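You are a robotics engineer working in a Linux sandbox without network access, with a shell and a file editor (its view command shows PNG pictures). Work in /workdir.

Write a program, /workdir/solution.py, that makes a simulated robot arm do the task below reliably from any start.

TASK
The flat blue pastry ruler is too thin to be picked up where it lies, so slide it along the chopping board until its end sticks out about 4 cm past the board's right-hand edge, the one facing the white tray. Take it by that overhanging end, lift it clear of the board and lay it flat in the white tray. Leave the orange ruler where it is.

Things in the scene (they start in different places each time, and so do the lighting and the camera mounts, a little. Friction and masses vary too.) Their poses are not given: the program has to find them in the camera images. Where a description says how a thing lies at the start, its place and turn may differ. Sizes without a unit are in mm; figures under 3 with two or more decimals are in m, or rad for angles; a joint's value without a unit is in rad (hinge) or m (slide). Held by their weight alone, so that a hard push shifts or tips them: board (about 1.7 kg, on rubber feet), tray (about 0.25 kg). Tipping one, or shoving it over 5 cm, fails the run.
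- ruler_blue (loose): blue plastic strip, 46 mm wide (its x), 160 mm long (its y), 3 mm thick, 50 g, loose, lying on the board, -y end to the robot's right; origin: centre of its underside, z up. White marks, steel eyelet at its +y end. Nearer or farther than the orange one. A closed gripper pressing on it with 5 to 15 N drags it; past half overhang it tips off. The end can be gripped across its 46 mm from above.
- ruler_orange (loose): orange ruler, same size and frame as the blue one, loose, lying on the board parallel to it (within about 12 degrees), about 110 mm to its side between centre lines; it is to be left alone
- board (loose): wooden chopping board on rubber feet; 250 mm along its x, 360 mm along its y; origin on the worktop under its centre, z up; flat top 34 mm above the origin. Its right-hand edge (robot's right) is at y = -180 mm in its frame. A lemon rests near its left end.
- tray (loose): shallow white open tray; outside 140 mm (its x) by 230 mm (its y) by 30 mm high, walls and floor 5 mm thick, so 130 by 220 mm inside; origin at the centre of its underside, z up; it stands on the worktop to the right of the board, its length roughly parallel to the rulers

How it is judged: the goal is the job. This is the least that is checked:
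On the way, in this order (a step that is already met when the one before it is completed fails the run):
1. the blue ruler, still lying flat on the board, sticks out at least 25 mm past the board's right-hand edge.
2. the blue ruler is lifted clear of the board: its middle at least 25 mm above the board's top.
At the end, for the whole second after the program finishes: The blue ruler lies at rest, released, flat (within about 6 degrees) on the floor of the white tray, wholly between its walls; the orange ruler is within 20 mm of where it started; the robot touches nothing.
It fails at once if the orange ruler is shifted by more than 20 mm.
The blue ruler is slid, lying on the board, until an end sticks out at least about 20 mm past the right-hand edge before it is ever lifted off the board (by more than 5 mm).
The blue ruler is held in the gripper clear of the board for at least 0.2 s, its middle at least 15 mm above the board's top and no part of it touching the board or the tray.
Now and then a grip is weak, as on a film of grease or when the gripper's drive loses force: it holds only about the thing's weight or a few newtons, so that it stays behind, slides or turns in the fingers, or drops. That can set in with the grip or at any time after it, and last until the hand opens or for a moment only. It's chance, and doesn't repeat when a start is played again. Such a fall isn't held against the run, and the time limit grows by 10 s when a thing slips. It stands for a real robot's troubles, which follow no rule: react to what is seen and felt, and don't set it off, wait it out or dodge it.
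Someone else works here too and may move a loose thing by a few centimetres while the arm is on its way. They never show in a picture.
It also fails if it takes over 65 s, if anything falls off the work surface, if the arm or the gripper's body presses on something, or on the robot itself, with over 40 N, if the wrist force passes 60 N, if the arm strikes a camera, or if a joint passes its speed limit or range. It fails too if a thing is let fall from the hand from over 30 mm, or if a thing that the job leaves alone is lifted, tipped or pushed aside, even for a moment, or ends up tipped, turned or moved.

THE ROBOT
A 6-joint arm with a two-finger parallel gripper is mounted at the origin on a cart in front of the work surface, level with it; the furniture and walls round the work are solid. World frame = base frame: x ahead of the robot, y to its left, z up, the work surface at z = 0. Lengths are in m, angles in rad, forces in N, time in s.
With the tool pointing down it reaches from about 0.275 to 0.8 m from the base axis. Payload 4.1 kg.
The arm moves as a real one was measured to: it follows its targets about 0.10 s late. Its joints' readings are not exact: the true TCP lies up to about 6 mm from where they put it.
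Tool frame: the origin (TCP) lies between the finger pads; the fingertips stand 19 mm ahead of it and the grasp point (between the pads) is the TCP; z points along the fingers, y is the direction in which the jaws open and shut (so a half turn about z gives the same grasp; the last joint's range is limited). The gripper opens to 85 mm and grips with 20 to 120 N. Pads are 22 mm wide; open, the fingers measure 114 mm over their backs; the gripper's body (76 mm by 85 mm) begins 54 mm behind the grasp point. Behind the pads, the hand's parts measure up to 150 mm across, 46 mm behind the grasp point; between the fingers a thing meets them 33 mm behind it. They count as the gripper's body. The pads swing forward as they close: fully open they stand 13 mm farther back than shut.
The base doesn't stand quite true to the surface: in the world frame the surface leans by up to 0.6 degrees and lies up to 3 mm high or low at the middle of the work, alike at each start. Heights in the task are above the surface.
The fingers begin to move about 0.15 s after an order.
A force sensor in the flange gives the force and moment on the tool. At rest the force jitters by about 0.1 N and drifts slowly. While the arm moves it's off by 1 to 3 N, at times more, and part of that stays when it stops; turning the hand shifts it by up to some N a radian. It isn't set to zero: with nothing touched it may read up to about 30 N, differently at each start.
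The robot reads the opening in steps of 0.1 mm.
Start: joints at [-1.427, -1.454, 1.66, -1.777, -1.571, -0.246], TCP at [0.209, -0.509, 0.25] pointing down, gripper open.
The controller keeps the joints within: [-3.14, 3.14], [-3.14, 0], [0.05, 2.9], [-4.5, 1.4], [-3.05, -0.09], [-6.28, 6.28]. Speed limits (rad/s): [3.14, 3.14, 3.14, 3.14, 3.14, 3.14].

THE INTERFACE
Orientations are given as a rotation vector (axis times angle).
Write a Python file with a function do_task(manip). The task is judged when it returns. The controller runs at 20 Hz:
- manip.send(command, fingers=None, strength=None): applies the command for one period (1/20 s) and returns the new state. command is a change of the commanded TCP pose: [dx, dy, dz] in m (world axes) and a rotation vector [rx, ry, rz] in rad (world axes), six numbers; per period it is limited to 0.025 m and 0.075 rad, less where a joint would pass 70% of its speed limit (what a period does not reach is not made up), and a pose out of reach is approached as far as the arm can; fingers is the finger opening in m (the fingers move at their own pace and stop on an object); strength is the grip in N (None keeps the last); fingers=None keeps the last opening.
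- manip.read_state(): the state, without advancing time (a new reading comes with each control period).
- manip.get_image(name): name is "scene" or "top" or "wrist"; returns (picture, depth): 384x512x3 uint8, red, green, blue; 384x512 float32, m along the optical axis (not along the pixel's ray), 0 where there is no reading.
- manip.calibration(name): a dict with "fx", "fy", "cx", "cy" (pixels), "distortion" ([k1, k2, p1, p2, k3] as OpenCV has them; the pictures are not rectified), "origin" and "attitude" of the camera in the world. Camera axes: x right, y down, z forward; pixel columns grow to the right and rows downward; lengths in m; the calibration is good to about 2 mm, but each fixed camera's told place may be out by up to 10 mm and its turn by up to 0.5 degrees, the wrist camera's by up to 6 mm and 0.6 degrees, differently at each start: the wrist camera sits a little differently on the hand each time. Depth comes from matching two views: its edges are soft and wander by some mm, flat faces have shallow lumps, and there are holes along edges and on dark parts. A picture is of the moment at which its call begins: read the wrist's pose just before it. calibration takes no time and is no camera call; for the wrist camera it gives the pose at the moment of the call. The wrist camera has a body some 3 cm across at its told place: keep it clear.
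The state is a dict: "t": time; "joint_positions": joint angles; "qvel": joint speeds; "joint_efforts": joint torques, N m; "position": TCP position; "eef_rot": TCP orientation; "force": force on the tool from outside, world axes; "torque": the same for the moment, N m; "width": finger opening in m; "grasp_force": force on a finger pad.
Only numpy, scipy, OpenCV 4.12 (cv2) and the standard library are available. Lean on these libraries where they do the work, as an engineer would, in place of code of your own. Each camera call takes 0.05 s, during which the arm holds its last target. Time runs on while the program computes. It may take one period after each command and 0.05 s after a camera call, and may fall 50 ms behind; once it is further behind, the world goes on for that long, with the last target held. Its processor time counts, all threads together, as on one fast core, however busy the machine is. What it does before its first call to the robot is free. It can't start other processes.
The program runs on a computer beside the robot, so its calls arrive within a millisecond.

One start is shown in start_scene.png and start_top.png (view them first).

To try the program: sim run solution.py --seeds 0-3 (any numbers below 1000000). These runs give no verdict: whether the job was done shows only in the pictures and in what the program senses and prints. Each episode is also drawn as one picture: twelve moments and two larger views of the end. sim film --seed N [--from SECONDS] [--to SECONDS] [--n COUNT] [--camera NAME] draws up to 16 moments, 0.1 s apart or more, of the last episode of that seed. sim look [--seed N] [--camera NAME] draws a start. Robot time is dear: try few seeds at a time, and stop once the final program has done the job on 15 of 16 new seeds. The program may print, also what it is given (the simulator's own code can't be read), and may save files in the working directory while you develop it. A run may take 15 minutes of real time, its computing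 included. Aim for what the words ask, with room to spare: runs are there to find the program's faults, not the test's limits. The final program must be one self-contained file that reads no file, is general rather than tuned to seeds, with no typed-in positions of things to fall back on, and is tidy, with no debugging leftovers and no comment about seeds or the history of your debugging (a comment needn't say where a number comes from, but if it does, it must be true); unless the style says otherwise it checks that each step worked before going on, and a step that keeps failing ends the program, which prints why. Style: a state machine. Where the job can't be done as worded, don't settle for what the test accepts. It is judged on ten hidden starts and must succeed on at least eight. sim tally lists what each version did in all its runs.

View /workdir/start_scene.png

View /workdir/start_top.png

```bash
cd /workdir; ls -la; sim --help; sim run --help; sim film --help; sim look --help; nproc; python3 -c "import cv2,scipy,numpy;print(cv2.__version__,scipy.__version__,numpy.__version__)"
```

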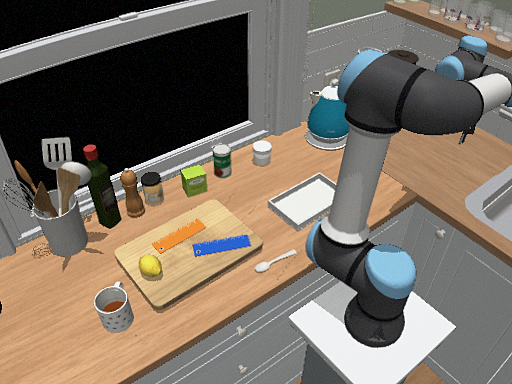

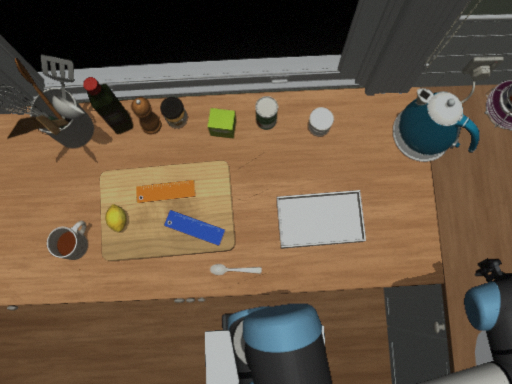

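```text
total 656
drwxr-xr-x  3 agent agent   4096 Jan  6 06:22 .
drwxr-xr-x 23 root  root    4096 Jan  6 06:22 ..
drwxr-xr-x  2 agent agent   4096 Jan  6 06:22 pics
-rw-r--r--  1 agent agent 370868 Jan  1  1970 start_scene.png
-rw-r--r--  1 agent agent 284726 Jan  1  1970 start_top.png
usage: sim [-h] {run,look,film,tally} ...

positional arguments:
  {run,look,film,tally}

options:
  -h, --help            show this help message and exit
usage: sim run [-h] [--seeds SEEDS] [--film] program

positional arguments:
  program

options:
  -h, --help     show this help message and exit
  --seeds SEEDS
  --film
usage: sim film [-h] [--seed SEED] [--from START] [--to STOP] [--n N]
                [--camera CAMERA]

options:
  -h, --help       show this help message and exit
  --seed SEED
  --from START
  --to STOP
  --n N
  --camera CAMERA
usage: sim look [-h] [--seed SEED] [--camera CAMERA]

options:
  -h, --help       show this help message and exit
  --seed SEED
  --camera CAMERA
4
4.12.0 1.16.1 2.3.5
```

```bash
cd /workdir; mkdir -p dev; cat > dev/probe.py <<'E'
import numpy as np, pickle, time, os
def do_task(m):
    d={}
    s=m.read_state(); print(s)
    for n in ("scene","top","wrist"):
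        c=m.calibration(n); print(n,c)
        d[n]=(m.get_image(n),c)
    d['s']=s
    k=0
    while os.path.exists(f'/workdir/dev/p{k}.pkl'):k+=1
    pickle.dump(d,open(f'/workdir/dev/p{k}.pkl','wb'))
E
sim run dev/probe.py --seeds 0-5; ls dev pics
```

```text
seed 0: ran (1.45 s)
  peaks (forces smoothed over 0.04 s; joint_speed as a share of its limit): {'wrist_N': 0.02, 'joint_speed': 0.0}
  printed:
    {'t': 0.0, 'joint_positions': array([-1.4271  , -1.4535  ,  1.660008, -1.777296, -1.5708  , -0.246108]), 'qvel': array([ 0.0002107 , -0.0004437 , -0.00124459, -0.00024362, -0.00148317,
           -0.00010353]), 'joint_efforts': array([ 1.33674200e-01, -2.83590984e+01, -2.25738708e+01, -2.54766304e+00,
            5.91075112e-04,  2.20609687e-02]), 'position': array([ 0.20900293, -0.50871916,  0.25030186]), 'eef_rot': array([-2.60960678e+00,  1.74915221e+00,  1.30466040e-05]), 'force': array([  4.91606945,   9.1323103 , -15.27643744]), 'torque': array([ 0.2910976 , -0.0170768 ,  0.08432171]), 'grasp_force': 0.0, 'width': 0.08541}
    scene {'fx': 450.2969953234841, 'fy': 450.2969953234841, 'cx': 261.0609682688227, 'cy': 192.2113984930052, 'distortion': array([-0.15827544,  0.        ,  0.        ,  0.        ,  0.        ]), 'origin': array([-0.32188983,  0.62114377,  0.97027121]), 'attitude': array([-1.07540318,  2.35530694, -1.03054507])}
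    top {'fx': 498.60435681569453, 'fy': 498.60435681569453, 'cx': 261.98842245690685, 'cy': 195.4771456246874, 'distortion': array([-0.08564353,  0.        ,  0.        ,  0.        ,  0.        ]), 'origin': array([0.25118694, 0.01896477, 1.34252653]), 'attitude': array([-2.12690799,  2.12521801, -0.21591807])}
    wrist {'fx': 265.4884393472981, 'fy': 265.4884393472981, 'cx': 254.02542599614117, 'cy': 193.20313934185882, 'distortion': array([-0.06308507,  0.        ,  0.        ,  0.        ,  0.        ]), 'origin': array([ 0.22915917, -0.57632646,  0.37355933]), 'attitude': array([ 0.59005769, -2.99904966, -0.4285475 ])}
seed 1: ran (1.45 s)
  peaks (forces smoothed over 0.04 s; joint_speed as a share of its limit): {'wrist_N': 0.02, 'joint_speed': 0.0}
  printed:
    {'t': 0.0, 'joint_positions': array([-1.4271  , -1.4535  ,  1.659996, -1.777296, -1.5708  , -0.246096]), 'qvel': array([-5.37638141e-04,  8.38269005e-05, -1.08498409e-03,  1.61725409e-04,
            5.99236272e-04,  8.40701189e-04]), 'joint_efforts': array([  0.14566867, -28.43162886, -22.54649531,  -2.53944888,
             0.06171221,   0.05144413]), 'position': array([ 0.2090035 , -0.50872314,  0.25030766]), 'eef_rot': array([ 2.60959507e+00, -1.74916705e+00, -4.17597750e-07]), 'force': array([ 1.27254568, -8.93166908, -3.94532212]), 'torque': array([0.02664387, 0.00511871, 0.009617  ]), 'grasp_force': 0.0, 'width': 0.08541}
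    scene {'fx': 450.2969953234841, 'fy': 450.2969953234841, 'cx': 261.0609682688227, 'cy': 192.2113984930052, 'distortion': array([-0.15827544,  0.        ,  0.        ,  0.        ,  0.        ]), 'origin': array([-0.30398353,  0.64068576,  0.96899867]), 'attitude': array([-1.13257254,  2.3198161 , -1.03332782])}
    top {'fx': 498.60435681569453, 'fy': 498.60435681569453, 'cx': 261.98842245690685, 'cy': 195.4771456246874, 'distortion': array([-0.08564353,  0.        ,  0.        ,  0.        ,  0.        ]), 'origin': array([0.24604573, 0.00971369, 1.33493184]), 'attitude': array([-2.12000529,  2.15872338, -0.19177932])}
    wrist {'fx': 265.4884393472981, 'fy': 265.4884393472981, 'cx': 254.02542599614117, 'cy': 193.20313934185882, 'distortion': array([-0.06308507,  0.        ,  0.        ,  0.        ,  0.        ]), 'origin': array([ 0.22916137, -0.57632587,  0.37356121]), 'attitude': array([ 0.59005769, -2.99904966, -0.4285475 ])}
seed 2: ran (1.45 s)
  peaks (forces smoothed over 0.04 s; joint_speed as a share of its limit): {'wrist_N': 0.02, 'joint_speed': 0.0}
  printed:
    {'t': 0.0, 'joint_positions': array([-1.4271  , -1.4535  ,  1.659996, -1.777296, -1.5708  , -0.246096]), 'qvel': array([-6.72587822e-04, -5.91821856e-04,  5.27279644e-04,  5.97211401e-04,
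            7.48780429e-05, -8.99255392e-04]), 'joint_efforts': array([ 1.33872901e-01, -2.84803846e+01, -2.25760324e+01, -2.54876569e+00,
            5.60994053e-03, -3.99062590e-02]), 'position': array([ 0.2090035 , -0.50872314,  0.25030766]), 'eef_rot': array([ 2.60959507e+00, -1.74916705e+00, -4.17597750e-07]), 'force': array([ -0.37039031,  -3.21806222, -13.16985625]), 'torque': array([ 0.08317114, -0.19620178,  0.04676948]), 'grasp_force': 0.0, 'width': 0.08541}
    scene {'fx': 450.2969953234841, 'fy': 450.2969953234841, 'cx': 261.0609682688227, 'cy': 192.2113984930052, 'distortion': array([-0.15827544,  0.        ,  0.        ,  0.        ,  0.        ]), 'origin': array([-0.32785447,  0.6241092 ,  0.97484715]), 'attitude': array([-1.12873221,  2.33239472, -1.03389696])}
    top {'fx': 498.60435681569453, 'fy': 498.60435681569453, 'cx': 261.98842245690685, 'cy': 195.4771456246874, 'distortion': array([-0.08564353,  0.        ,  0.        ,  0.        ,  0.        ]), 'origin': array([2.35694435e-01, 5.84236139e-04, 1.36831551e+00]), 'attitude': array([-2.09202512,  2.15491152, -0.2036543 ])}
    wrist {'fx': 265.4884393472981, 'fy': 265.4884393472981, 'cx': 254.02542599614117, 'cy': 193.20313934185882, 'distortion': array([-0.06308507,  0.        ,  0.        ,  0.        ,  0.        ]), 'origin': array([ 0.22915607, -0.5763239 ,  0.37356672]), 'attitude': array([ 0.59005769, -2.99904966, -0.4285475 ])}
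seed 3: ran (1.45 s)
  peaks (forces smoothed over 0.04 s; joint_speed as a share of its limit): {'wrist_N': 0.02, 'joint_speed': 0.0}
  printed:
    {'t': 0.0, 'joint_positions': array([-1.4271  , -1.4535  ,  1.659996, -1.777296, -1.5708  , -0.246096]), 'qvel': array([-8.50803793e-04,  4.33756325e-04, -4.24561182e-05,  8.12627311e-04,
           -7.94619937e-04, -6.45125261e-04]), 'joint_efforts': array([ 8.75791363e-02, -2.85622992e+01, -2.25884933e+01, -2.48671179e+00,
            3.17107771e-02, -7.99557940e-03]), 'position': array([ 0.2090035 , -0.50872314,  0.25030766]), 'eef_rot': array([ 2.60959507e+00, -1.74916705e+00, -4.17597750e-07]), 'force': array([4.37908141, 0.14017255, 0.71713096]), 'torque': array([-0.01031417, -0.05630033,  0.04024526]), 'grasp_force': 0.0, 'width': 0.08541}
    scene {'fx': 450.2969953234841, 'fy': 450.2969953234841, 'cx': 261.0609682688227, 'cy': 192.2113984930052, 'distortion': array([-0.15827544,  0.        ,  0.        ,  0.        ,  0.        ]), 'origin': array([-0.31701753,  0.63673041,  0.97932657]), 'attitude': array([-1.1676072 ,  2.3143521 , -1.04799389])}
    top {'fx': 498.60435681569453, 'fy': 498.60435681569453, 'cx': 261.98842245690685, 'cy': 195.4771456246874, 'distortion': array([-0.08564353,  0.        ,  0.        ,  0.        ,  0.        ]), 'origin': array([2.50502249e-01, 3.52680658e-04, 1.36244803e+00]), 'attitude': array([-2.1213809 ,  2.14616441, -0.19432614])}
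    wrist {'fx': 265.4884393472981, 'fy': 265.4884393472981, 'cx': 254.02542599614117, 'cy': 193.20313934185882, 'distortion': array([-0.06308507,  0.        ,  0.        ,  0.        ,  0.        ]), 'origin': array([ 0.22915799, -0.57632617,  0.37356009]), 'attitude': array([ 0.59005769, -2.99904966, -0.4285475 ])}
seed 4: ran (1.45 s)
  peaks (forces smoothed over 0.04 s; joint_speed as a share of its limit): {'wrist_N': 0.02, 'joint_speed': 0.0}
  printed:
    {'t': 0.0, 'joint_positions': array([-1.4271  , -1.4535  ,  1.659996, -1.777296, -1.5708  , -0.246096]), 'qvel': array([-0.00044871,  0.00014932, -0.00046869, -0.00027628, -0.00108031,
            0.00015388]), 'joint_efforts': array([  0.1242268 , -28.52330029, -22.58874105,  -2.5268313 ,
            -0.0438557 ,  -0.03033123]), 'position': array([ 0.2090035 , -0.50872314,  0.25030766]), 'eef_rot': array([ 2.60959507e+00, -1.74916705e+00, -4.17597750e-07]), 'force': array([-11.07748229,  -1.07002847,  -3.26826991]), 'torque': array([-0.05234207,  0.30418532,  0.09080592]), 'grasp_force': 0.0, 'width': 0.08541}
    scene {'fx': 450.2969953234841, 'fy': 450.2969953234841, 'cx': 261.0609682688227, 'cy': 192.2113984930052, 'distortion': array([-0.15827544,  0.        ,  0.        ,  0.        ,  0.        ]), 'origin': array([-0.3110146 ,  0.64646485,  0.9941531 ]), 'attitude': array([-1.13417857,  2.34044784, -1.03847247])}
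    top {'fx': 498.60435681569453, 'fy': 498.60435681569453, 'cx': 261.98842245690685, 'cy': 195.4771456246874, 'distortion': array([-0.08564353,  0.        ,  0.        ,  0.        ,  0.        ]), 'origin': array([0.24907606, 0.00729226, 1.32981521]), 'attitude': array([-2.09007008,  2.16241048, -0.22212267])}
    wrist {'fx': 265.4884393472981, 'fy': 265.4884393472981, 'cx': 254.02542599614117, 'cy': 193.20313934185882, 'distortion': array([-0.06308507,  0.        ,  0.        ,  0.        ,  0.        ]), 'origin': array([ 0.22916421, -0.57632604,  0.37356092]), 'attitude': array([ 0.59005769, -2.99904966, -0.4285475 ])}
seed 5: ran (1.45 s)
  peaks (forces smoothed over 0.04 s; joint_speed as a share of its limit): {'wrist_N': 0.02, 'joint_speed': 0.0}
  printed:
    {'t': 0.0, 'joint_positions': array([-1.4271  , -1.4535  ,  1.659996, -1.777308, -1.5708  , -0.246108]), 'qvel': array([-3.63855412e-05,  1.03515462e-03, -6.88469580e-04, -7.59104741e-04,
           -2.47314791e-04, -1.20549424e-04]), 'joint_efforts': array([ 1.29697892e-01, -2.86246745e+01, -2.26441417e+01, -2.50133782e+00,
           -5.87009847e-02,  2.56872717e-02]), 'position': array([ 0.20900394, -0.50872616,  0.25030886]), 'eef_rot': array([ 2.60959816e+00, -1.74914644e+00,  1.22112700e-05]), 'force': array([  1.95816153, -10.6935368 ,  -2.13850122]), 'torque': array([-0.7353785 , -0.0744071 , -0.31010151]), 'grasp_force': 0.0, 'width': 0.08541}
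    scene {'fx': 450.2969953234841, 'fy': 450.2969953234841, 'cx': 261.0609682688227, 'cy': 192.2113984930052, 'distortion': array([-0.15827544,  0.        ,  0.        ,  0.        ,  0.        ]), 'origin': array([-0.31307627,  0.65132728,  0.96962959]), 'attitude': array([-1.11770267,  2.30549978, -1.0598797 ])}
    top {'fx': 498.60435681569453, 'fy': 498.60435681569453, 'cx': 261.98842245690685, 'cy': 195.4771456246874, 'distortion': array([-0.08564353,  0.        ,  0.        ,  0.        ,  0.        ]), 'origin': array([0.2246307 , 0.00703956, 1.36090746]), 'attitude': array([-2.09897754,  2.14427492, -0.22493508])}
    wrist {'fx': 265.4884393472981, 'fy': 265.4884393472981, 'cx': 254.02542599614117, 'cy': 193.20313934185882, 'distortion': array([-0.06308507,  0.        ,  0.        ,  0.        ,  0.        ]), 'origin': array([ 0.22915438, -0.57632436,  0.37356525]), 'attitude': array([ 0.59005769, -2.99904966, -0.4285475 ])}
6 run
dev:
p0.pkl
p1.pkl
p2.pkl
p3.pkl
p4.pkl
p5.pkl
probe.py

pics:
```

```bash
cd /workdir; cat > dev/v.py <<'E'
import pickle,numpy as np,cv2
from scipy.spatial.transform import Rotation as R
ims=[];hs=[]
for k in range(6):
    d=pickle.load(open(f'dev/p{k}.pkl','rb'))
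    (im,dep),c=d['top']
    ims.append(cv2.resize(im[100:320,40:440,::-1],None,fx=2,fy=2,interpolation=cv2.INTER_CUBIC))
    K=np.array([[c['fx'],0,c['cx']],[0,c['fy'],c['cy']],[0,0,1]])
    u,v=np.meshgrid(np.arange(512.),np.arange(384.))
    n=cv2.undistortPoints(np.stack([u,v],-1).reshape(-1,1,2),K,c['distortion']).reshape(384,512,2)
    P=np.dstack([n,np.ones((384,512))])*dep[...,None]
    W=P@R.from_rotvec(c['attitude']).as_matrix().T+c['origin']
    h=cv2.applyColorMap(np.clip((W[...,2]+.02)/.08*255,0,255).astype(np.uint8),cv2.COLORMAP_JET);h[dep==0]=0
    hs.append(cv2.resize(h[100:320,40:440],None,fx=2,fy=2,interpolation=cv2.INTER_NEAREST))
f=lambda a:np.vstack([np.hstack(a[i:i+2]) for i in (0,2,4)])
cv2.imwrite('dev/a.png',f(ims));cv2.imwrite('dev/b.png',f(hs))
cv2.imwrite('dev/c.png',d['wrist'][0][0][...,::-1])
s=d['s'];c=d['wrist'][1];Rt=R.from_rotvec(s['eef_rot'])
print(Rt.inv().apply(c['origin']-s['position']),(Rt.inv()*R.from_rotvec(c['attitude'])).as_matrix(),Rt.as_matrix())
E
python3 dev/v.py
```

View /workdir/dev/a.png

View /workdir/dev/b.png

View /workdir/dev/c.png

```text
[ 0.0701932   0.00704099 -0.12325304] [[-1.18509989e-03 -9.59949630e-01 -2.80170134e-01]
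 [ 9.99999168e-01 -1.28028733e-03  1.56734915e-04]
 [-5.09155896e-04 -2.80169716e-01  9.59950348e-01]] [[ 3.79996328e-01 -9.24987995e-01 -3.10933551e-06]
 [-9.24987995e-01 -3.79996328e-01 -4.16135845e-06]
 [ 2.66767054e-06  4.45739895e-06 -1.00000000e+00]]
```

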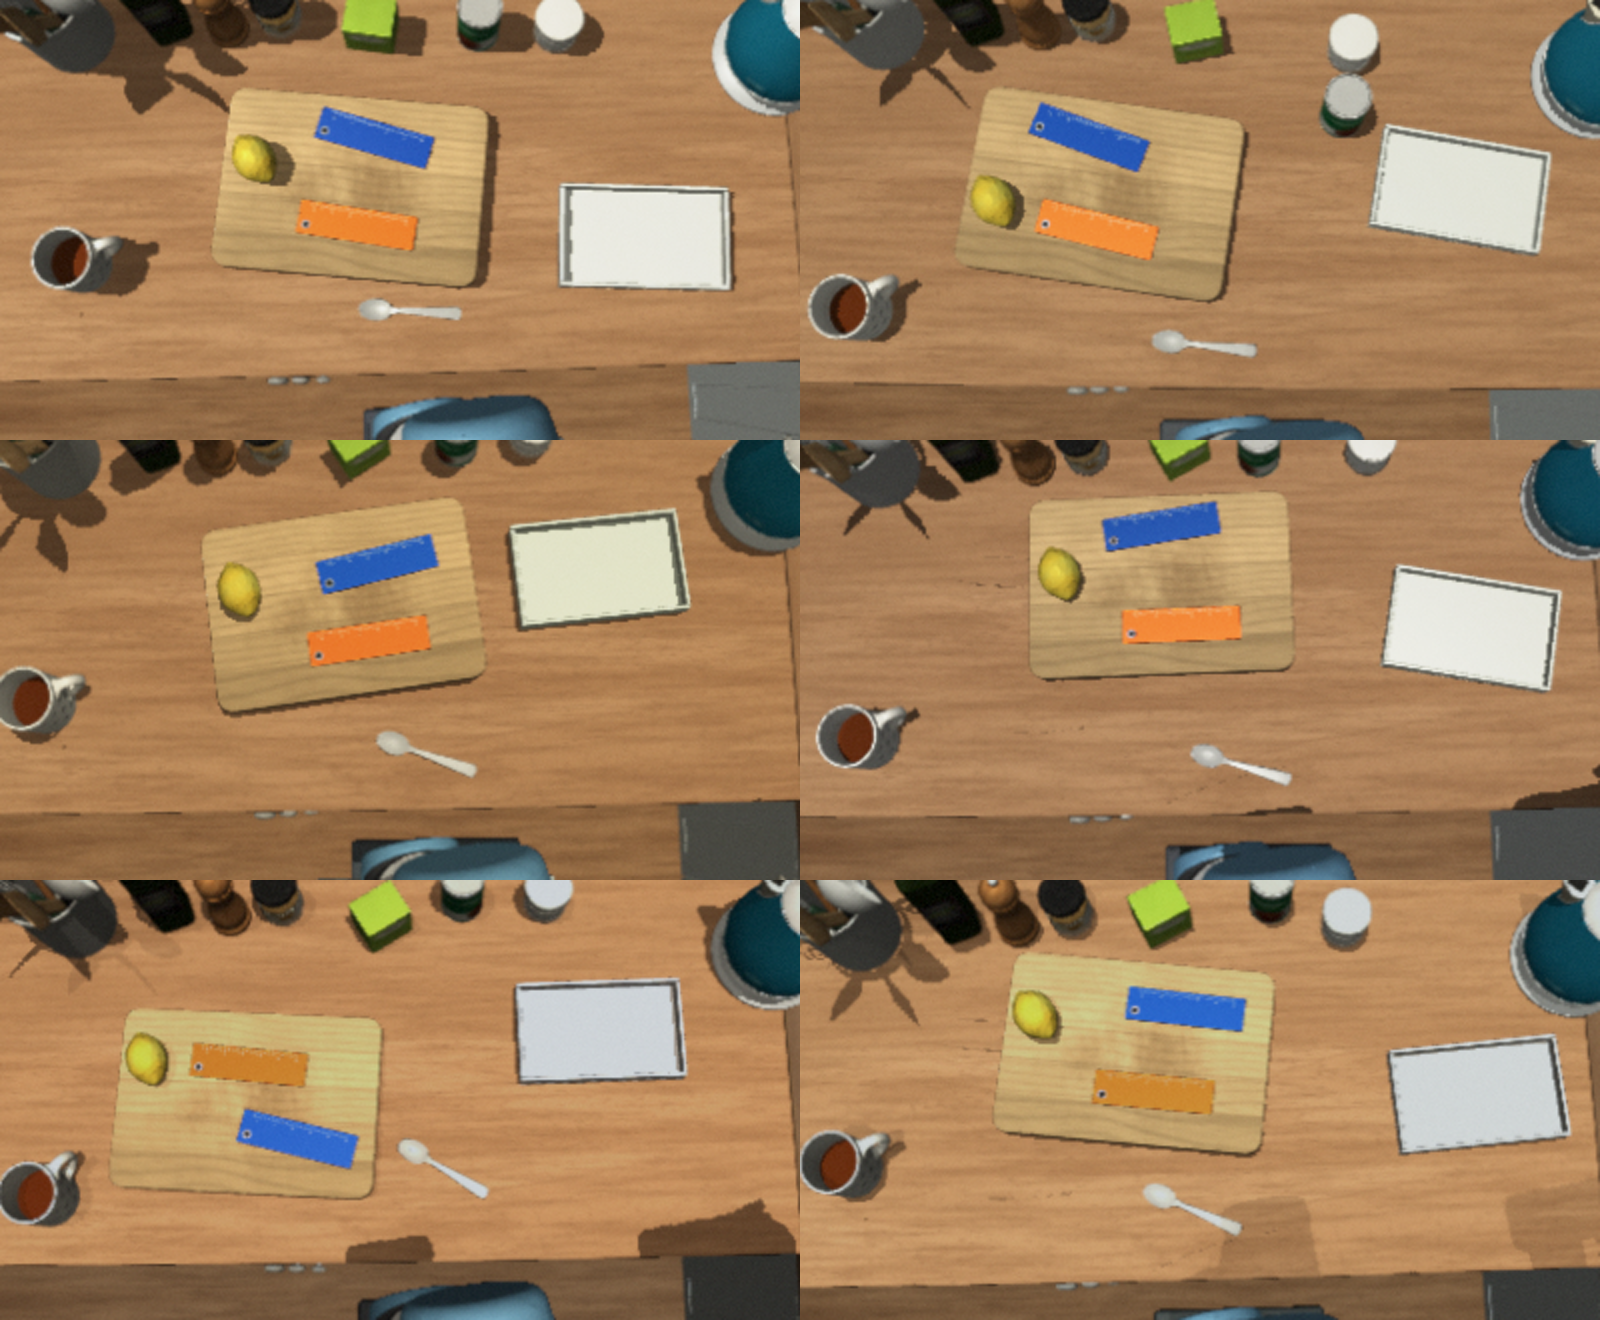

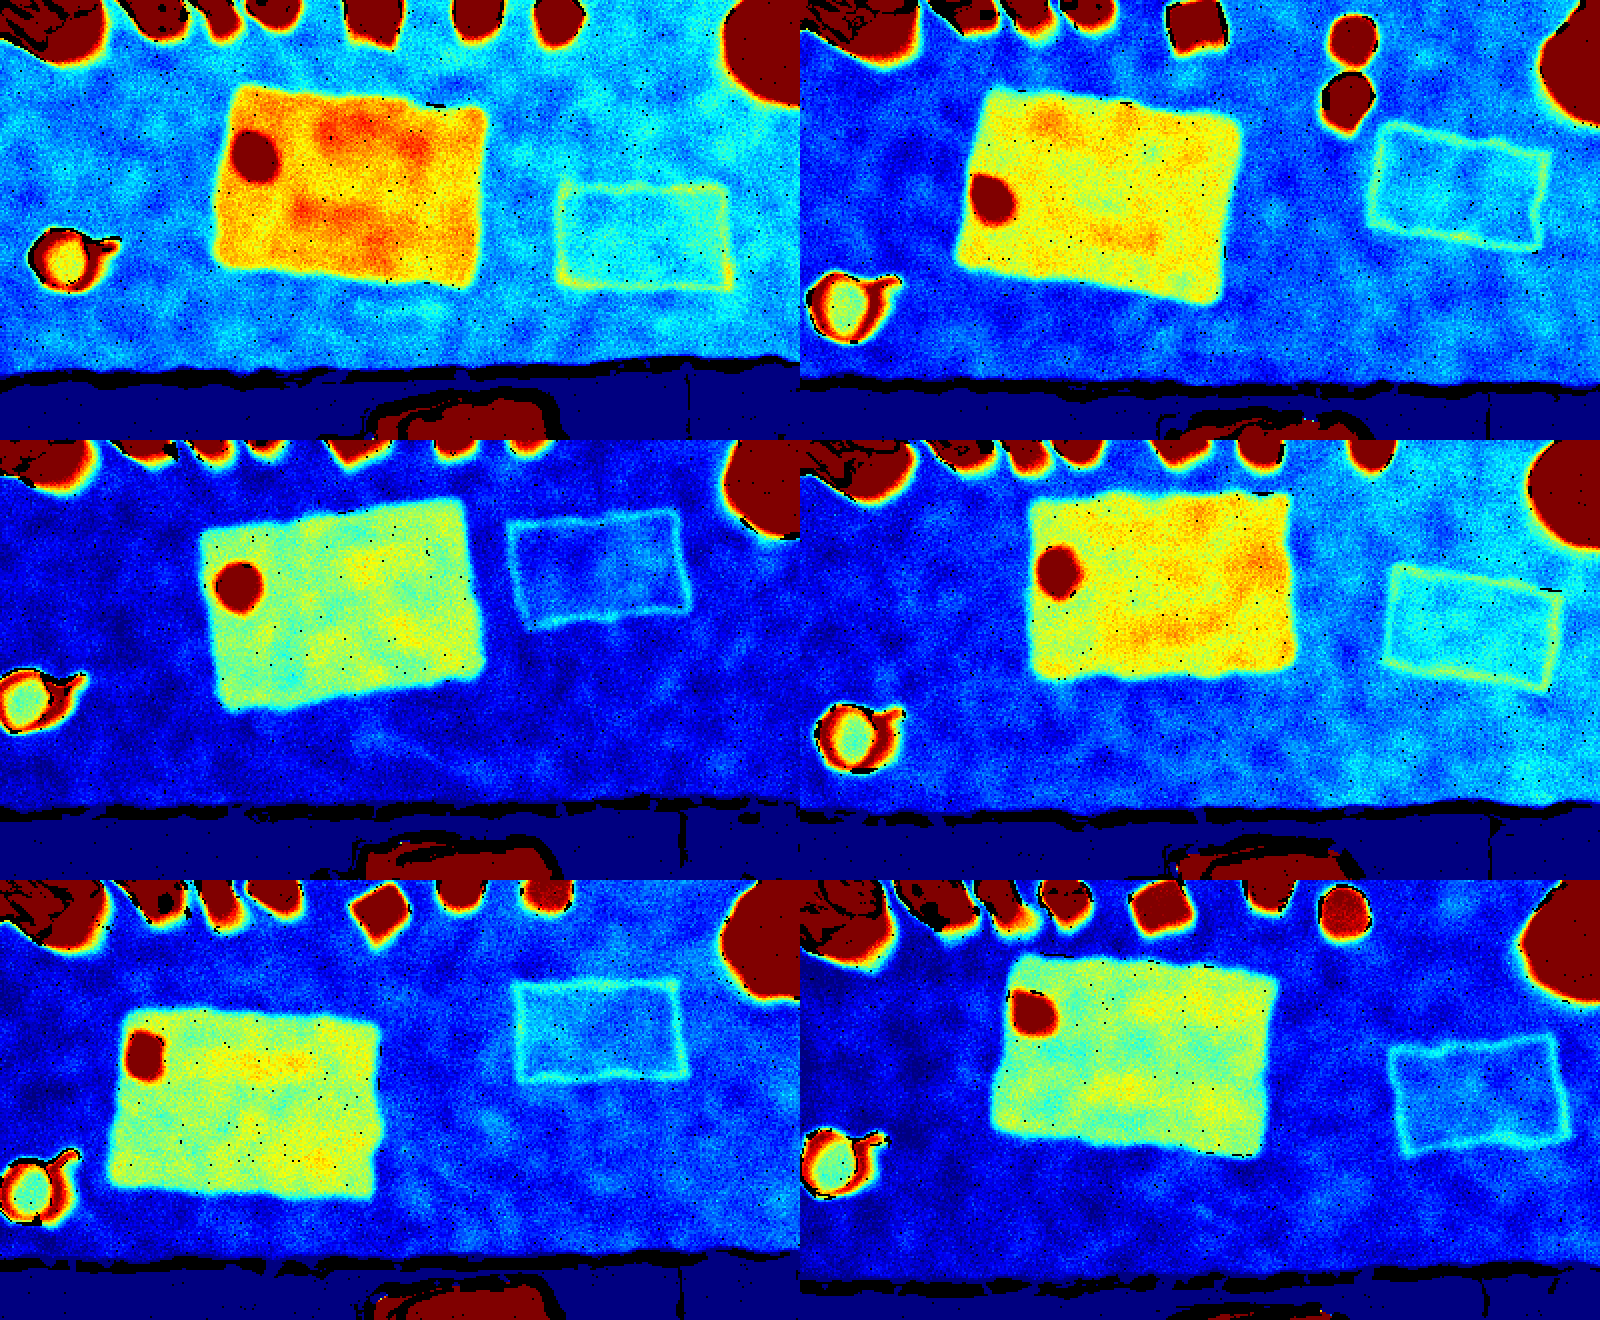

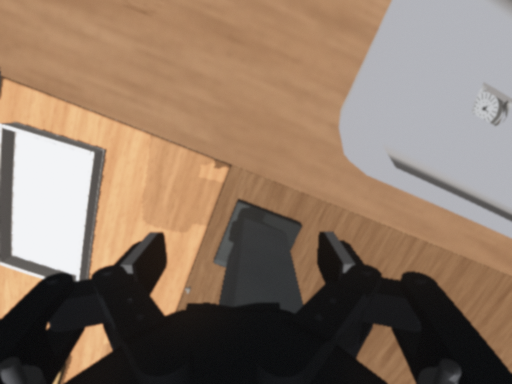

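```bash
cd /workdir; cat > dev/v2.py <<'E'
import pickle,numpy as np,cv2
ims=[]
for k in range(6):
    d=pickle.load(open(f'dev/p{k}.pkl','rb'))
    (im,dep),c=d['wrist']
    a=cv2.resize((255*(im[200:330,100:400,::-1]/255.)**.5).astype(np.uint8),None,fx=2.5,fy=2.5)
    h=cv2.applyColorMap(np.clip((dep-.08)/.12*255,0,255).astype(np.uint8),cv2.COLORMAP_JET);h[dep==0]=0
    ims.append(np.hstack([a,cv2.resize(h[200:330,100:400],None,fx=2.5,fy=2.5,interpolation=0)]))
cv2.imwrite('dev/a.png',np.vstack(ims))
E
python3 dev/v2.py
cat > dev/exp.py <<'E'
import numpy as np, pickle, cv2, os
from scipy.spatial.transform import Rotation as R
def down(y): return R.from_euler('z',y)*R.from_euler('x',np.pi)
def do_task(m):
    L=[];I=[]
    s=m.read_state(); C=[s['position'].copy(),R.from_rotvec(s['eef_rot'])]
    def send(d,r=np.zeros(3),**k):
        C[0]=C[0]+d;C[1]=R.from_rotvec(r)*C[1]
        s=m.send(np.r_[d,r],**k);L.append((C[0].copy(),s));return s
    def move(p,rot,T,**k):
        d=p-C[0];r=(rot*C[1].inv()).as_rotvec();n=int(T*20);u=np.linspace(0,1,n+1);u=u*u*(3-2*u)
        for a in np.diff(u): send(d*a,r*a,**k)
        for _ in range(8): s=send(np.zeros(3))
        print('err',s['position']-p,(R.from_rotvec(s['eef_rot'])*rot.inv()).as_rotvec(),s['joint_positions'])
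    def snap(n):
        c=m.calibration(n);s=m.read_state();im,dep=m.get_image(n);I.append((n,im,dep,c,s))
        K=np.array([[c['fx'],0,c['cx']],[0,c['fy'],c['cy']],[0,0,1]])
        h=cv2.cvtColor(im,cv2.COLOR_RGB2HSV);b=cv2.inRange(h,(102,140,70),(125,255,255))
        _,lab,st,_=cv2.connectedComponentsWithStats(b)
        v,u=np.nonzero((lab==1+st[1:,4].argmax())&(dep>0))
        nn=cv2.undistortPoints(np.c_[u,v].astype(float)[:,None],K,c['distortion'])[:,0]
        W=R.from_rotvec(c['attitude']).apply(np.c_[nn,np.ones(len(u))]*dep[v,u,None])+c['origin']
        print(n,W.mean(0),cv2.minAreaRect(W[:,:2].astype(np.float32)));return W.mean(0)
    p=snap('top')
    move(np.r_[p[:2]+[0,-.06],.22],down(0),2.5);snap('wrist');snap('top')
    move(np.r_[p[:2]+[0,-.06],.22],down(np.pi/2),1.8);p=snap('wrist');snap('top')
    move(np.r_[p[:2]+[0,-.04],.14],down(np.pi/2),.8);snap('wrist')
    move(p+[0,0,.035],down(np.pi/2),1,fingers=0);snap('wrist')
    f0=np.mean([send(np.zeros(3))['force'] for _ in range(5)],0)
    for i in range(120):
        s=send(np.array([0,0,-.0004]))
        if s['force'][2]-f0[2]>4:break
    for i in range(10):s=send(np.zeros(3))
    for i in range(60):
        e=s['force'][2]-f0[2]-9
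        s=send(np.array([0,-.002*min(1,i/8)*(i<54),np.clip(e*8e-6,-3e-4,3e-4)]))
    snap('wrist')
    move(C[0]+[0,-.03,.09],down(np.pi/2),.8,fingers=.085);snap('wrist');snap('top');snap('scene')
    for c,s in L[-150:-20]:print(round(s['t'],2),(c*1e3).round(2),(s['position']*1e3).round(2),(s['force']-f0).round(1),s['width'])
    pickle.dump((L,I),open('/workdir/dev/exp.pkl','wb'))
E
sim run dev/exp.py --seeds 0
```

View /workdir/dev/a.png

```text
seed 0: ran (16.65 s)
  peaks (forces smoothed over 0.04 s; joint_speed as a share of its limit): {'wrist_N': 13.47, 'joint_speed': 0.41}
  printed:
    top [0.57890939 0.2137422  0.03278586] ((0.5802381038665771, 0.21502037346363068), (0.15713758766651154, 0.04528432339429855), 70.08729553222656)
    err [-2.99902815e-06  1.39495617e-06  1.44468838e-06] [-3.54636912e-06 -3.79580526e-06 -6.74734084e-12] [ 0.03396  -1.32144   1.580592 -1.829952 -1.5708    0.03396 ]
    wrist [0.56998943 0.2095088  0.03681546] ((0.570342481136322, 0.21063072979450226), (0.1577879935503006, 0.0444270558655262), 70.40161895751953)
    top [0.58541324 0.28667417 0.05613843] ((0.5848348736763, 0.2856464087963104), (0.01944020204246044, 0.008790883235633373), 40.15497970581055)
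    err [-5.30335070e-08 -2.45997667e-06  5.99162503e-06] [ 8.44668530e-06 -3.38842978e-06 -8.32677960e-06] [ 0.033948 -1.32144   1.58058  -1.82994  -1.570788 -1.53684 ]
    wrist [0.57480234 0.20872289 0.0361501 ] ((0.5748756527900696, 0.20601923763751984), (0.15866565704345703, 0.0436205118894577), 70.5390625)
    top [0.59145763 0.28733249 0.04572919] ((0.5902862548828125, 0.28696951270103455), (0.012539229355752468, 0.025862429291009903), 87.32182312011719)
    err [-1.50571245e-06  1.15654047e-06 -2.71801393e-06] [7.81325947e-06 8.81044851e-06 3.67317043e-06] [ 0.059916 -1.255176  1.71114  -2.026752 -1.570788 -1.510884]
    wrist [0.57623243 0.21176413 0.03632273] ((0.575910747051239, 0.20737959444522858), (0.15858149528503418, 0.04475589096546173), 70.573974609375)
    err [ 2.26301638e-06 -1.81290951e-06  2.48825696e-06] [ 8.72600267e-06 -2.58550312e-06 -8.32677960e-06] [ 0.127392 -1.145448  1.755492 -2.180844 -1.570788 -1.443396]
    wrist [0.58579375 0.24127347 0.0364759 ] ((0.5825610756874084, 0.22414062917232513), (0.1246715784072876, 0.04537931829690933), 70.58456420898438)
    wrist [0.588034   0.14674671 0.03683769] ((0.585064172744751, 0.13138607144355774), (0.11395145207643509, 0.04550926387310028), 70.51213073730469)
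    err [ 2.46640731e-07 -2.89422168e-06  8.52075872e-06] [ 6.79919112e-06 -1.63937754e-05 -8.32672964e-06] [-0.095208 -1.300968  1.760544 -2.030388 -1.570788 -1.665996]
    wrist [0.57662416 0.11312994 0.03722602] ((0.5769957900047302, 0.10966157913208008), (0.16089655458927155, 0.04678288474678993), 69.81541442871094)
    top [0.5937007  0.17379679 0.06560726] ((0.565328061580658, 0.15510118007659912), (0.13083623349666595, 0.040163904428482056), 35.381187438964844)
    scene [0.56459236 0.12577461 0.03116179] ((0.5794135928153992, 0.11549682915210724), (0.14431941509246826, 0.07882430404424667), 67.24583435058594)
    7.65 [574.8  208.72  71.15] [574.68 208.3   71.77] [-0.4 -0.4 -0.3] 0.0
    7.7 [574.8  208.72  71.15] [574.7  208.59  71.27] [-0.4 -0.1 -0.2] 0.0
    7.75 [574.8  208.72  71.15] [574.74 208.69  71.14] [-0.4 -0.  -0.3] 0.0
    7.8 [574.8  208.72  71.15] [574.77 208.72  71.13] [ 0.   0.1 -0.1] 0.0
    7.85 [574.8  208.72  71.15] [574.79 208.72  71.14] [-0.3 -0.2 -0.2] 0.0
    7.9 [574.8  208.72  71.15] [574.8  208.72  71.14] [-0.3  0.  -0.2] 0.0
    7.95 [574.8  208.72  71.15] [574.8  208.72  71.15] [-0.   0.  -0.1] 0.0
    8.0 [574.8  208.72  71.15] [574.8  208.72  71.15] [-0.1  0.1 -0. ] 0.0
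    8.1 [574.8  208.72  71.15] [574.8  208.72  71.15] [0.1 0.3 0.1] 0.0
    8.15 [574.8  208.72  71.15] [574.8  208.72  71.15] [-0.1  0.2  0.1] 0.0
    8.2 [574.8  208.72  71.15] [574.8  208.72  71.15] [ 0.  -0.2 -0.1] 0.0
    8.25 [574.8  208.72  71.15] [574.8  208.71  71.15] [-0.1 -0.2  0.3] 0.0
    8.3 [574.8  208.72  71.15] [574.8  208.72  71.15] [ 0.1 -0.  -0.3] 0.0
    8.35 [574.8  208.72  70.75] [574.81 208.72  71.14] [-0.3 -0.3  0.4] 0.0
    8.4 [574.8  208.72  70.35] [574.82 208.72  70.96] [-0.4 -0.3  0.1] 0.0
    8.45 [574.8  208.72  69.95] [574.82 208.72  70.64] [-0.4  0.1  0.5] 0.0
    8.5 [574.8  208.72  69.55] [574.81 208.72  70.26] [0.1 0.  0. ] 0.0
    8.55 [574.8  208.72  69.15] [574.81 208.72  69.86] [-0.5 -0.1 -0.1] 0.0
    8.6 [574.8  208.72  68.75] [574.8  208.72  69.45] [-0.3 -0.5 -0. ] 0.0
    8.65 [574.8  208.72  68.35] [574.8  208.72  69.06] [-0.4 -0.8 -0.1] 0.0
    8.7 [574.8  208.72  67.95] [574.8  208.72  68.65] [-0.5 -0.4  0.2] 0.0
    8.75 [574.8  208.72  67.55] [574.8  208.72  68.25] [-0.3 -0.2 -0.1] 0.0
    8.8 [574.8  208.72  67.15] [574.8  208.72  67.85] [-0.2 -0.3  0.1] 0.0
    8.85 [574.8  208.72  66.75] [574.8  208.72  67.45] [-0.5 -0.1 -0. ] 0.0
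    8.9 [574.8  208.72  66.35] [574.81 208.72  67.06] [-0.7 -0.3 -0.1] 0.0
    8.95 [574.8  208.72  65.95] [574.8  208.72  66.65] [-1.2 -0.5  0.2] 0.0
    9.0 [574.8  208.72  65.55] [574.8  208.72  66.26] [-0.8 -0.7  0.4] 0.0
    9.05 [574.8  208.72  65.15] [574.8  208.72  65.85] [-1.1 -0.9 -0. ] 0.0
    9.1 [574.8  208.72  64.75] [574.8  208.72  65.45] [-1.  -0.4  0. ] 0.0
    9.15 [574.8  208.72  64.35] [574.8  208.71  65.05] [-0.6 -0.5  0.2] 0.0
    9.2 [574.8  208.72  63.95] [574.8  208.72  64.65] [-0.6 -0.7  0.3] 0.0
    9.25 [574.8  208.72  63.55] [574.8  208.72  64.25] [-0.7 -0.4  0.6] 0.0
    9.3 [574.8  208.72  63.15] [574.8  208.72  63.85] [-0.5 -0.5  0.4] 0.0
    9.35 [574.8  208.72  62.75] [574.8  208.72  63.45] [-0.  -0.3  0.2] 0.0
    9.4 [574.8  208.72  62.35] [574.8  208.72  63.05] [-0.4 -0.4  0.2] 0.0
    9.45 [574.8  208.72  61.95] [574.8  208.72  62.65] [-0.6 -0.3  0.1] 0.0
    9.5 [574.8  208.72  61.55] [574.81 208.71  62.25] [-0.6 -0.4 -0.3] 0.0
    9.55 [574.8  208.72  61.15] [574.81 208.72  61.86] [-0.4 -0.4 -0. ] 0.0
    9.6 [574.8  208.72  60.75] [574.8  208.72  61.45] [-0.4 -0.7  0.5] 0.0
    9.65 [574.8  208.72  60.35] [574.8  208.72  61.05] [-0.6 -1.1  0.4] 0.0
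    9.7 [574.8  208.72  59.95] [574.8  208.72  60.65] [-0.6 -0.9  0.2] 0.0
    9.75 [574.8  208.72  59.55] [574.8  208.72  60.25] [-0.7 -1.1  0.1] 0.0
    9.8 [574.8  208.72  59.15] [574.8  208.72  59.85] [-0.5 -0.5  0.2] 0.0
    9.85 [574.8  208.72  58.75] [574.81 208.72  59.46] [-0.1 -0.5  0.8] 0.0
    9.9 [574.8  208.72  58.35] [574.8  208.72  59.05] [-0.7 -0.4  0.4] 0.0
    9.95 [574.8  208.72  57.95] [574.8  208.72  58.65] [-0.5 -0.6  0.7] 0.0
    10.0 [574.8  208.72  57.55] [574.8  208.72  58.25] [-0.6 -0.8  0.3] 0.0
    10.05 [574.8  208.72  57.15] [574.8  208.72  57.85] [-0.9 -0.3  0.1] 0.0
    10.1 [574.8  208.72  56.75] [574.81 208.72  57.46] [-0.5 -0.3  0.7] 0.0
    10.15 [574.8  208.72  56.35] [574.8  208.72  57.05] [-0.2  0.1  0.3] 0.0
    10.2 [574.8  208.72  55.95] [574.8  208.72  56.65] [-0.5 -0.3  0.1] 0.0
    10.25 [574.8  208.72  55.55] [574.81 208.72  56.26] [-0.8 -0.4  0.5] 0.0
    10.3 [574.8  208.72  55.15] [574.81 208.72  55.86] [-0.2 -0.7  0.5] 0.0
    10.35 [574.8  208.72  54.75] [574.81 208.71  55.45] [-0.4 -0.7  0.2] 0.0
    10.4 [574.8  208.72  54.35] [574.8  208.72  55.05] [-0.6 -0.1  0.3] 0.0
    10.45 [574.8  208.72  53.95] [574.85 208.72  54.71] [-2.1 -0.2  5.1] -0.0
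    10.5 [574.8  208.72  53.95] [574.91 208.73  54.59] [-5.  -0.9 10.5] -0.0
    10.55 [574.8  208.72  53.95] [574.93 208.73  54.58] [-5.7 -1.1 11.2] -0.0
    10.6 [574.8  208.72  53.95] [574.92 208.74  54.57] [-5.6 -1.2 11.4] -0.0
    10.65 [574.8  208.72  53.95] [574.92 208.74  54.58] [-5.8 -1.2 11.1] -0.0
    10.7 [574.8  208.72  53.95] [574.92 208.74  54.58] [-5.7 -1.2 10.8] -0.0
    10.75 [574.8  208.72  53.95] [574.92 208.74  54.58] [-6.2 -1.1 10.8] -0.0
    10.8 [574.8  208.72  53.95] [574.93 208.74  54.59] [-5.9 -1.2 10.7] -0.0
    10.85 [574.8  208.72  53.95] [574.92 208.74  54.58] [-5.9 -1.2 10.8] -0.0
    10.9 [574.8  208.72  53.95] [574.92 208.74  54.58] [-5.8 -1.1 11.1] -0.0
    10.95 [574.8  208.72  53.95] [574.92 208.74  54.58] [-5.9 -1.2 10.9] -0.0
    11.0 [574.8  208.72  53.97] [574.92 208.74  54.58] [-5.6 -1.2 10.6] -0.0
    11.05 [574.8  208.47  53.98] [574.93 208.71  54.59] [-5.7 -1.  10.6] -0.0
    11.1 [574.8  207.97  53.99] [574.94 208.59  54.59] [-5.4 -0.3 10.1] -0.0
    11.15 [574.8  207.22  54.  ] [574.93 208.47  54.61] [-4.9  3.   8.9] -0.0
    11.2 [574.8  206.22  54.  ] [574.94 208.21  54.63] [-2.8  5.   7.3] -0.0
    11.25 [574.8  204.97  53.99] [575.05 207.44  54.65] [-1.4  4.4  6.6] -0.0
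    11.3 [574.8  203.47  53.97] [575.12 206.38  54.66] [-1.3  4.3  6.8] -0.0
    11.35 [574.8  201.72  53.95] [575.15 205.07  54.65] [-1.3  5.   6.7] -0.0
    11.4 [574.8  199.72  53.93] [575.17 203.52  54.66] [-0.7  4.7  7.1] -0.0
    11.45 [574.8  197.72  53.92] [575.19 201.74  54.66] [-0.7  4.9  6.7] -0.0
    11.5 [574.8  195.72  53.9 ] [575.21 199.83  54.67] [-0.8  5.3  6.7] -0.0
    11.55 [574.8  193.72  53.88] [575.22 197.86  54.67] [-0.5  5.7  7.8] -0.0
    11.6 [574.8  191.72  53.87] [575.24 195.87  54.68] [-1.1  5.5  8.4] -0.0
    11.65 [574.8  189.72  53.86] [575.26 193.89  54.69] [-0.4  5.7  8.9] -0.0
    11.7 [574.8  187.72  53.86] [575.27 191.9   54.7 ] [-0.6  5.4  8.4] -0.0
    11.75 [574.8  185.72  53.86] [575.28 189.91  54.71] [-0.4  5.   8.7] 0.0
    11.8 [574.8  183.72  53.86] [575.29 187.92  54.72] [-0.2  6.2  8.8] 0.0
    11.85 [574.8  181.72  53.85] [575.3  185.93  54.73] [-0.8  5.5  9. ] 0.0
    11.9 [574.8  179.72  53.85] [575.31 183.94  54.74] [0.2 5.8 8.9] 0.0
    11.95 [574.8  177.72  53.85] [575.32 181.95  54.75] [0.4 5.9 8.7] 0.0
    12.0 [574.8  175.72  53.85] [575.33 179.96  54.76] [-0.5  5.8  8.9] 0.0
    12.05 [574.8  173.72  53.85] [575.33 177.97  54.77] [-0.9  6.5  8.9] 0.0
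    12.1 [574.8  171.72  53.85] [575.34 175.98  54.78] [-0.7  6.3  9.4] 0.0
    12.15 [574.8  169.72  53.85] [575.35 173.99  54.8 ] [0.1 6.4 9.6] 0.0
    12.2 [574.8  167.72  53.86] [575.36 171.99  54.8 ] [-0.5  6.6 10.3] 0.0
    12.25 [574.8  165.72  53.87] [575.37 170.    54.82] [-0.8  7.5 10.2] 0.0
    12.3 [574.8  163.72  53.88] [575.37 168.01  54.83] [-1.   7.2  9.7] 0.0
    12.35 [574.8  161.72  53.88] [575.38 166.01  54.84] [-0.5  7.2 10.2] 0.0
    12.4 [574.8  159.72  53.89] [575.38 164.01  54.86] [-1.3  7.1  9.8] 0.0
    12.45 [574.8  157.72  53.9 ] [575.39 162.02  54.87] [-1.1  7.  10.6] 0.0
    12.5 [574.8  155.72  53.91] [575.39 160.02  54.88] [ 0.   7.4 10.5] 0.0
    12.55 [574.8  153.72  53.92] [575.4  158.02  54.9 ] [-0.5  7.4 11. ] 0.0
    12.6 [574.8  151.72  53.94] [575.4  156.02  54.91] [-0.   7.5 10.8] 0.0
    12.65 [574.8  149.72  53.95] [575.4  154.02  54.92] [-0.4  7.3 10.7] 0.0
    12.7 [574.8  147.72  53.97] [575.4  152.02  54.93] [-0.5  6.8 10.5] 0.0
    12.75 [574.8  145.72  53.98] [575.41 150.02  54.95] [-1.2  7.1 11.2] 0.0
    12.8 [574.8  143.72  54.  ] [575.41 148.02  54.96] [-0.4  7.6 10.5] 0.0
    12.85 [574.8  141.72  54.01] [575.41 146.02  54.98] [-1.   7.  10.9] 0.0
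    12.9 [574.8  139.72  54.02] [575.41 144.02  55.  ] [-0.8  7.1 10.6] 0.0
    12.95 [574.8  137.72  54.04] [575.42 142.02  55.01] [-0.7  6.5 10.9] 0.0
    13.0 [574.8  135.72  54.05] [575.41 140.03  55.02] [-0.2  7.  10.9] 0.0
    13.05 [574.8  133.72  54.07] [575.42 138.02  55.04] [-0.4  7.  10.9] 0.0
    13.1 [574.8  131.72  54.08] [575.42 136.02  55.06] [-0.4  7.8 10.3] 0.0
    13.15 [574.8  129.72  54.09] [575.42 134.02  55.07] [-0.   7.1 10.6] 0.0
    13.2 [574.8  127.72  54.11] [575.42 132.03  55.08] [-0.7  7.2 11.3] 0.0
    13.25 [574.8  125.72  54.12] [575.43 130.03  55.1 ] [-0.9  7.2 10.6] 0.0
    13.3 [574.8  123.72  54.14] [575.43 128.02  55.11] [-0.5  6.8 10.3] 0.0
    13.35 [574.8  121.72  54.15] [575.43 126.03  55.13] [-0.5  7.4 11.4] 0.0
    13.4 [574.8  119.72  54.17] [575.44 124.02  55.14] [-1.1  7.6 11. ] 0.0
    13.45 [574.8  117.72  54.18] [575.43 122.02  55.16] [-1.2  8.1 11.7] 0.0
    13.5 [574.8  115.72  54.21] [575.44 120.02  55.17] [-0.8  7.8 11.1] 0.0
    13.55 [574.8  113.72  54.22] [575.44 118.02  55.19] [-0.7  7.8 10.8] 0.0
    13.6 [574.8  111.72  54.24] [575.43 116.02  55.2 ] [-0.6  7.2 10.9] 0.0
    13.65 [574.8  109.72  54.25] [575.44 114.02  55.21] [-1.   7.2 10.5] 0.0
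    13.7 [574.8  109.72  54.26] [575.44 112.12  55.23] [-0.5  6.8 11.1] 0.0
    13.75 [574.8  109.72  54.28] [575.45 111.04  55.24] [-0.4  7.2 11. ] 0.0
    13.8 [574.8  109.72  54.3 ] [575.44 110.64  55.25] [-0.4  7.  10.9] 0.0
    13.85 [574.8  109.72  54.31] [575.44 110.51  55.26] [-0.2  7.2 10.6] 0.0
    13.9 [574.8  109.72  54.32] [575.43 110.47  55.26] [-0.3  7.2 10.6] 0.0
    13.95 [574.8  109.72  54.34] [575.43 110.46  55.26] [-0.4  7.3 10.4] 0.0
    14.05 [574.8  109.39  55.35] [575.4  110.41  55.31] [0.2 6.5 8.4] 0.0
    14.1 [574.8  108.43  58.2 ] [575.18 109.96  55.62] [-0.2  1.2  1. ] 0.0
    14.15 [574.8  106.95  62.64] [574.72 109.06  56.84] [-0.8  1.  -1.3] 0.0
    14.2 [574.8  105.04  68.4 ] [574.61 107.89  59.88] [-0.7  0.3 -1.4] 0.005967
seed 0 drawn, picture: /workdir/pics/film_7_0.png
1 run
```

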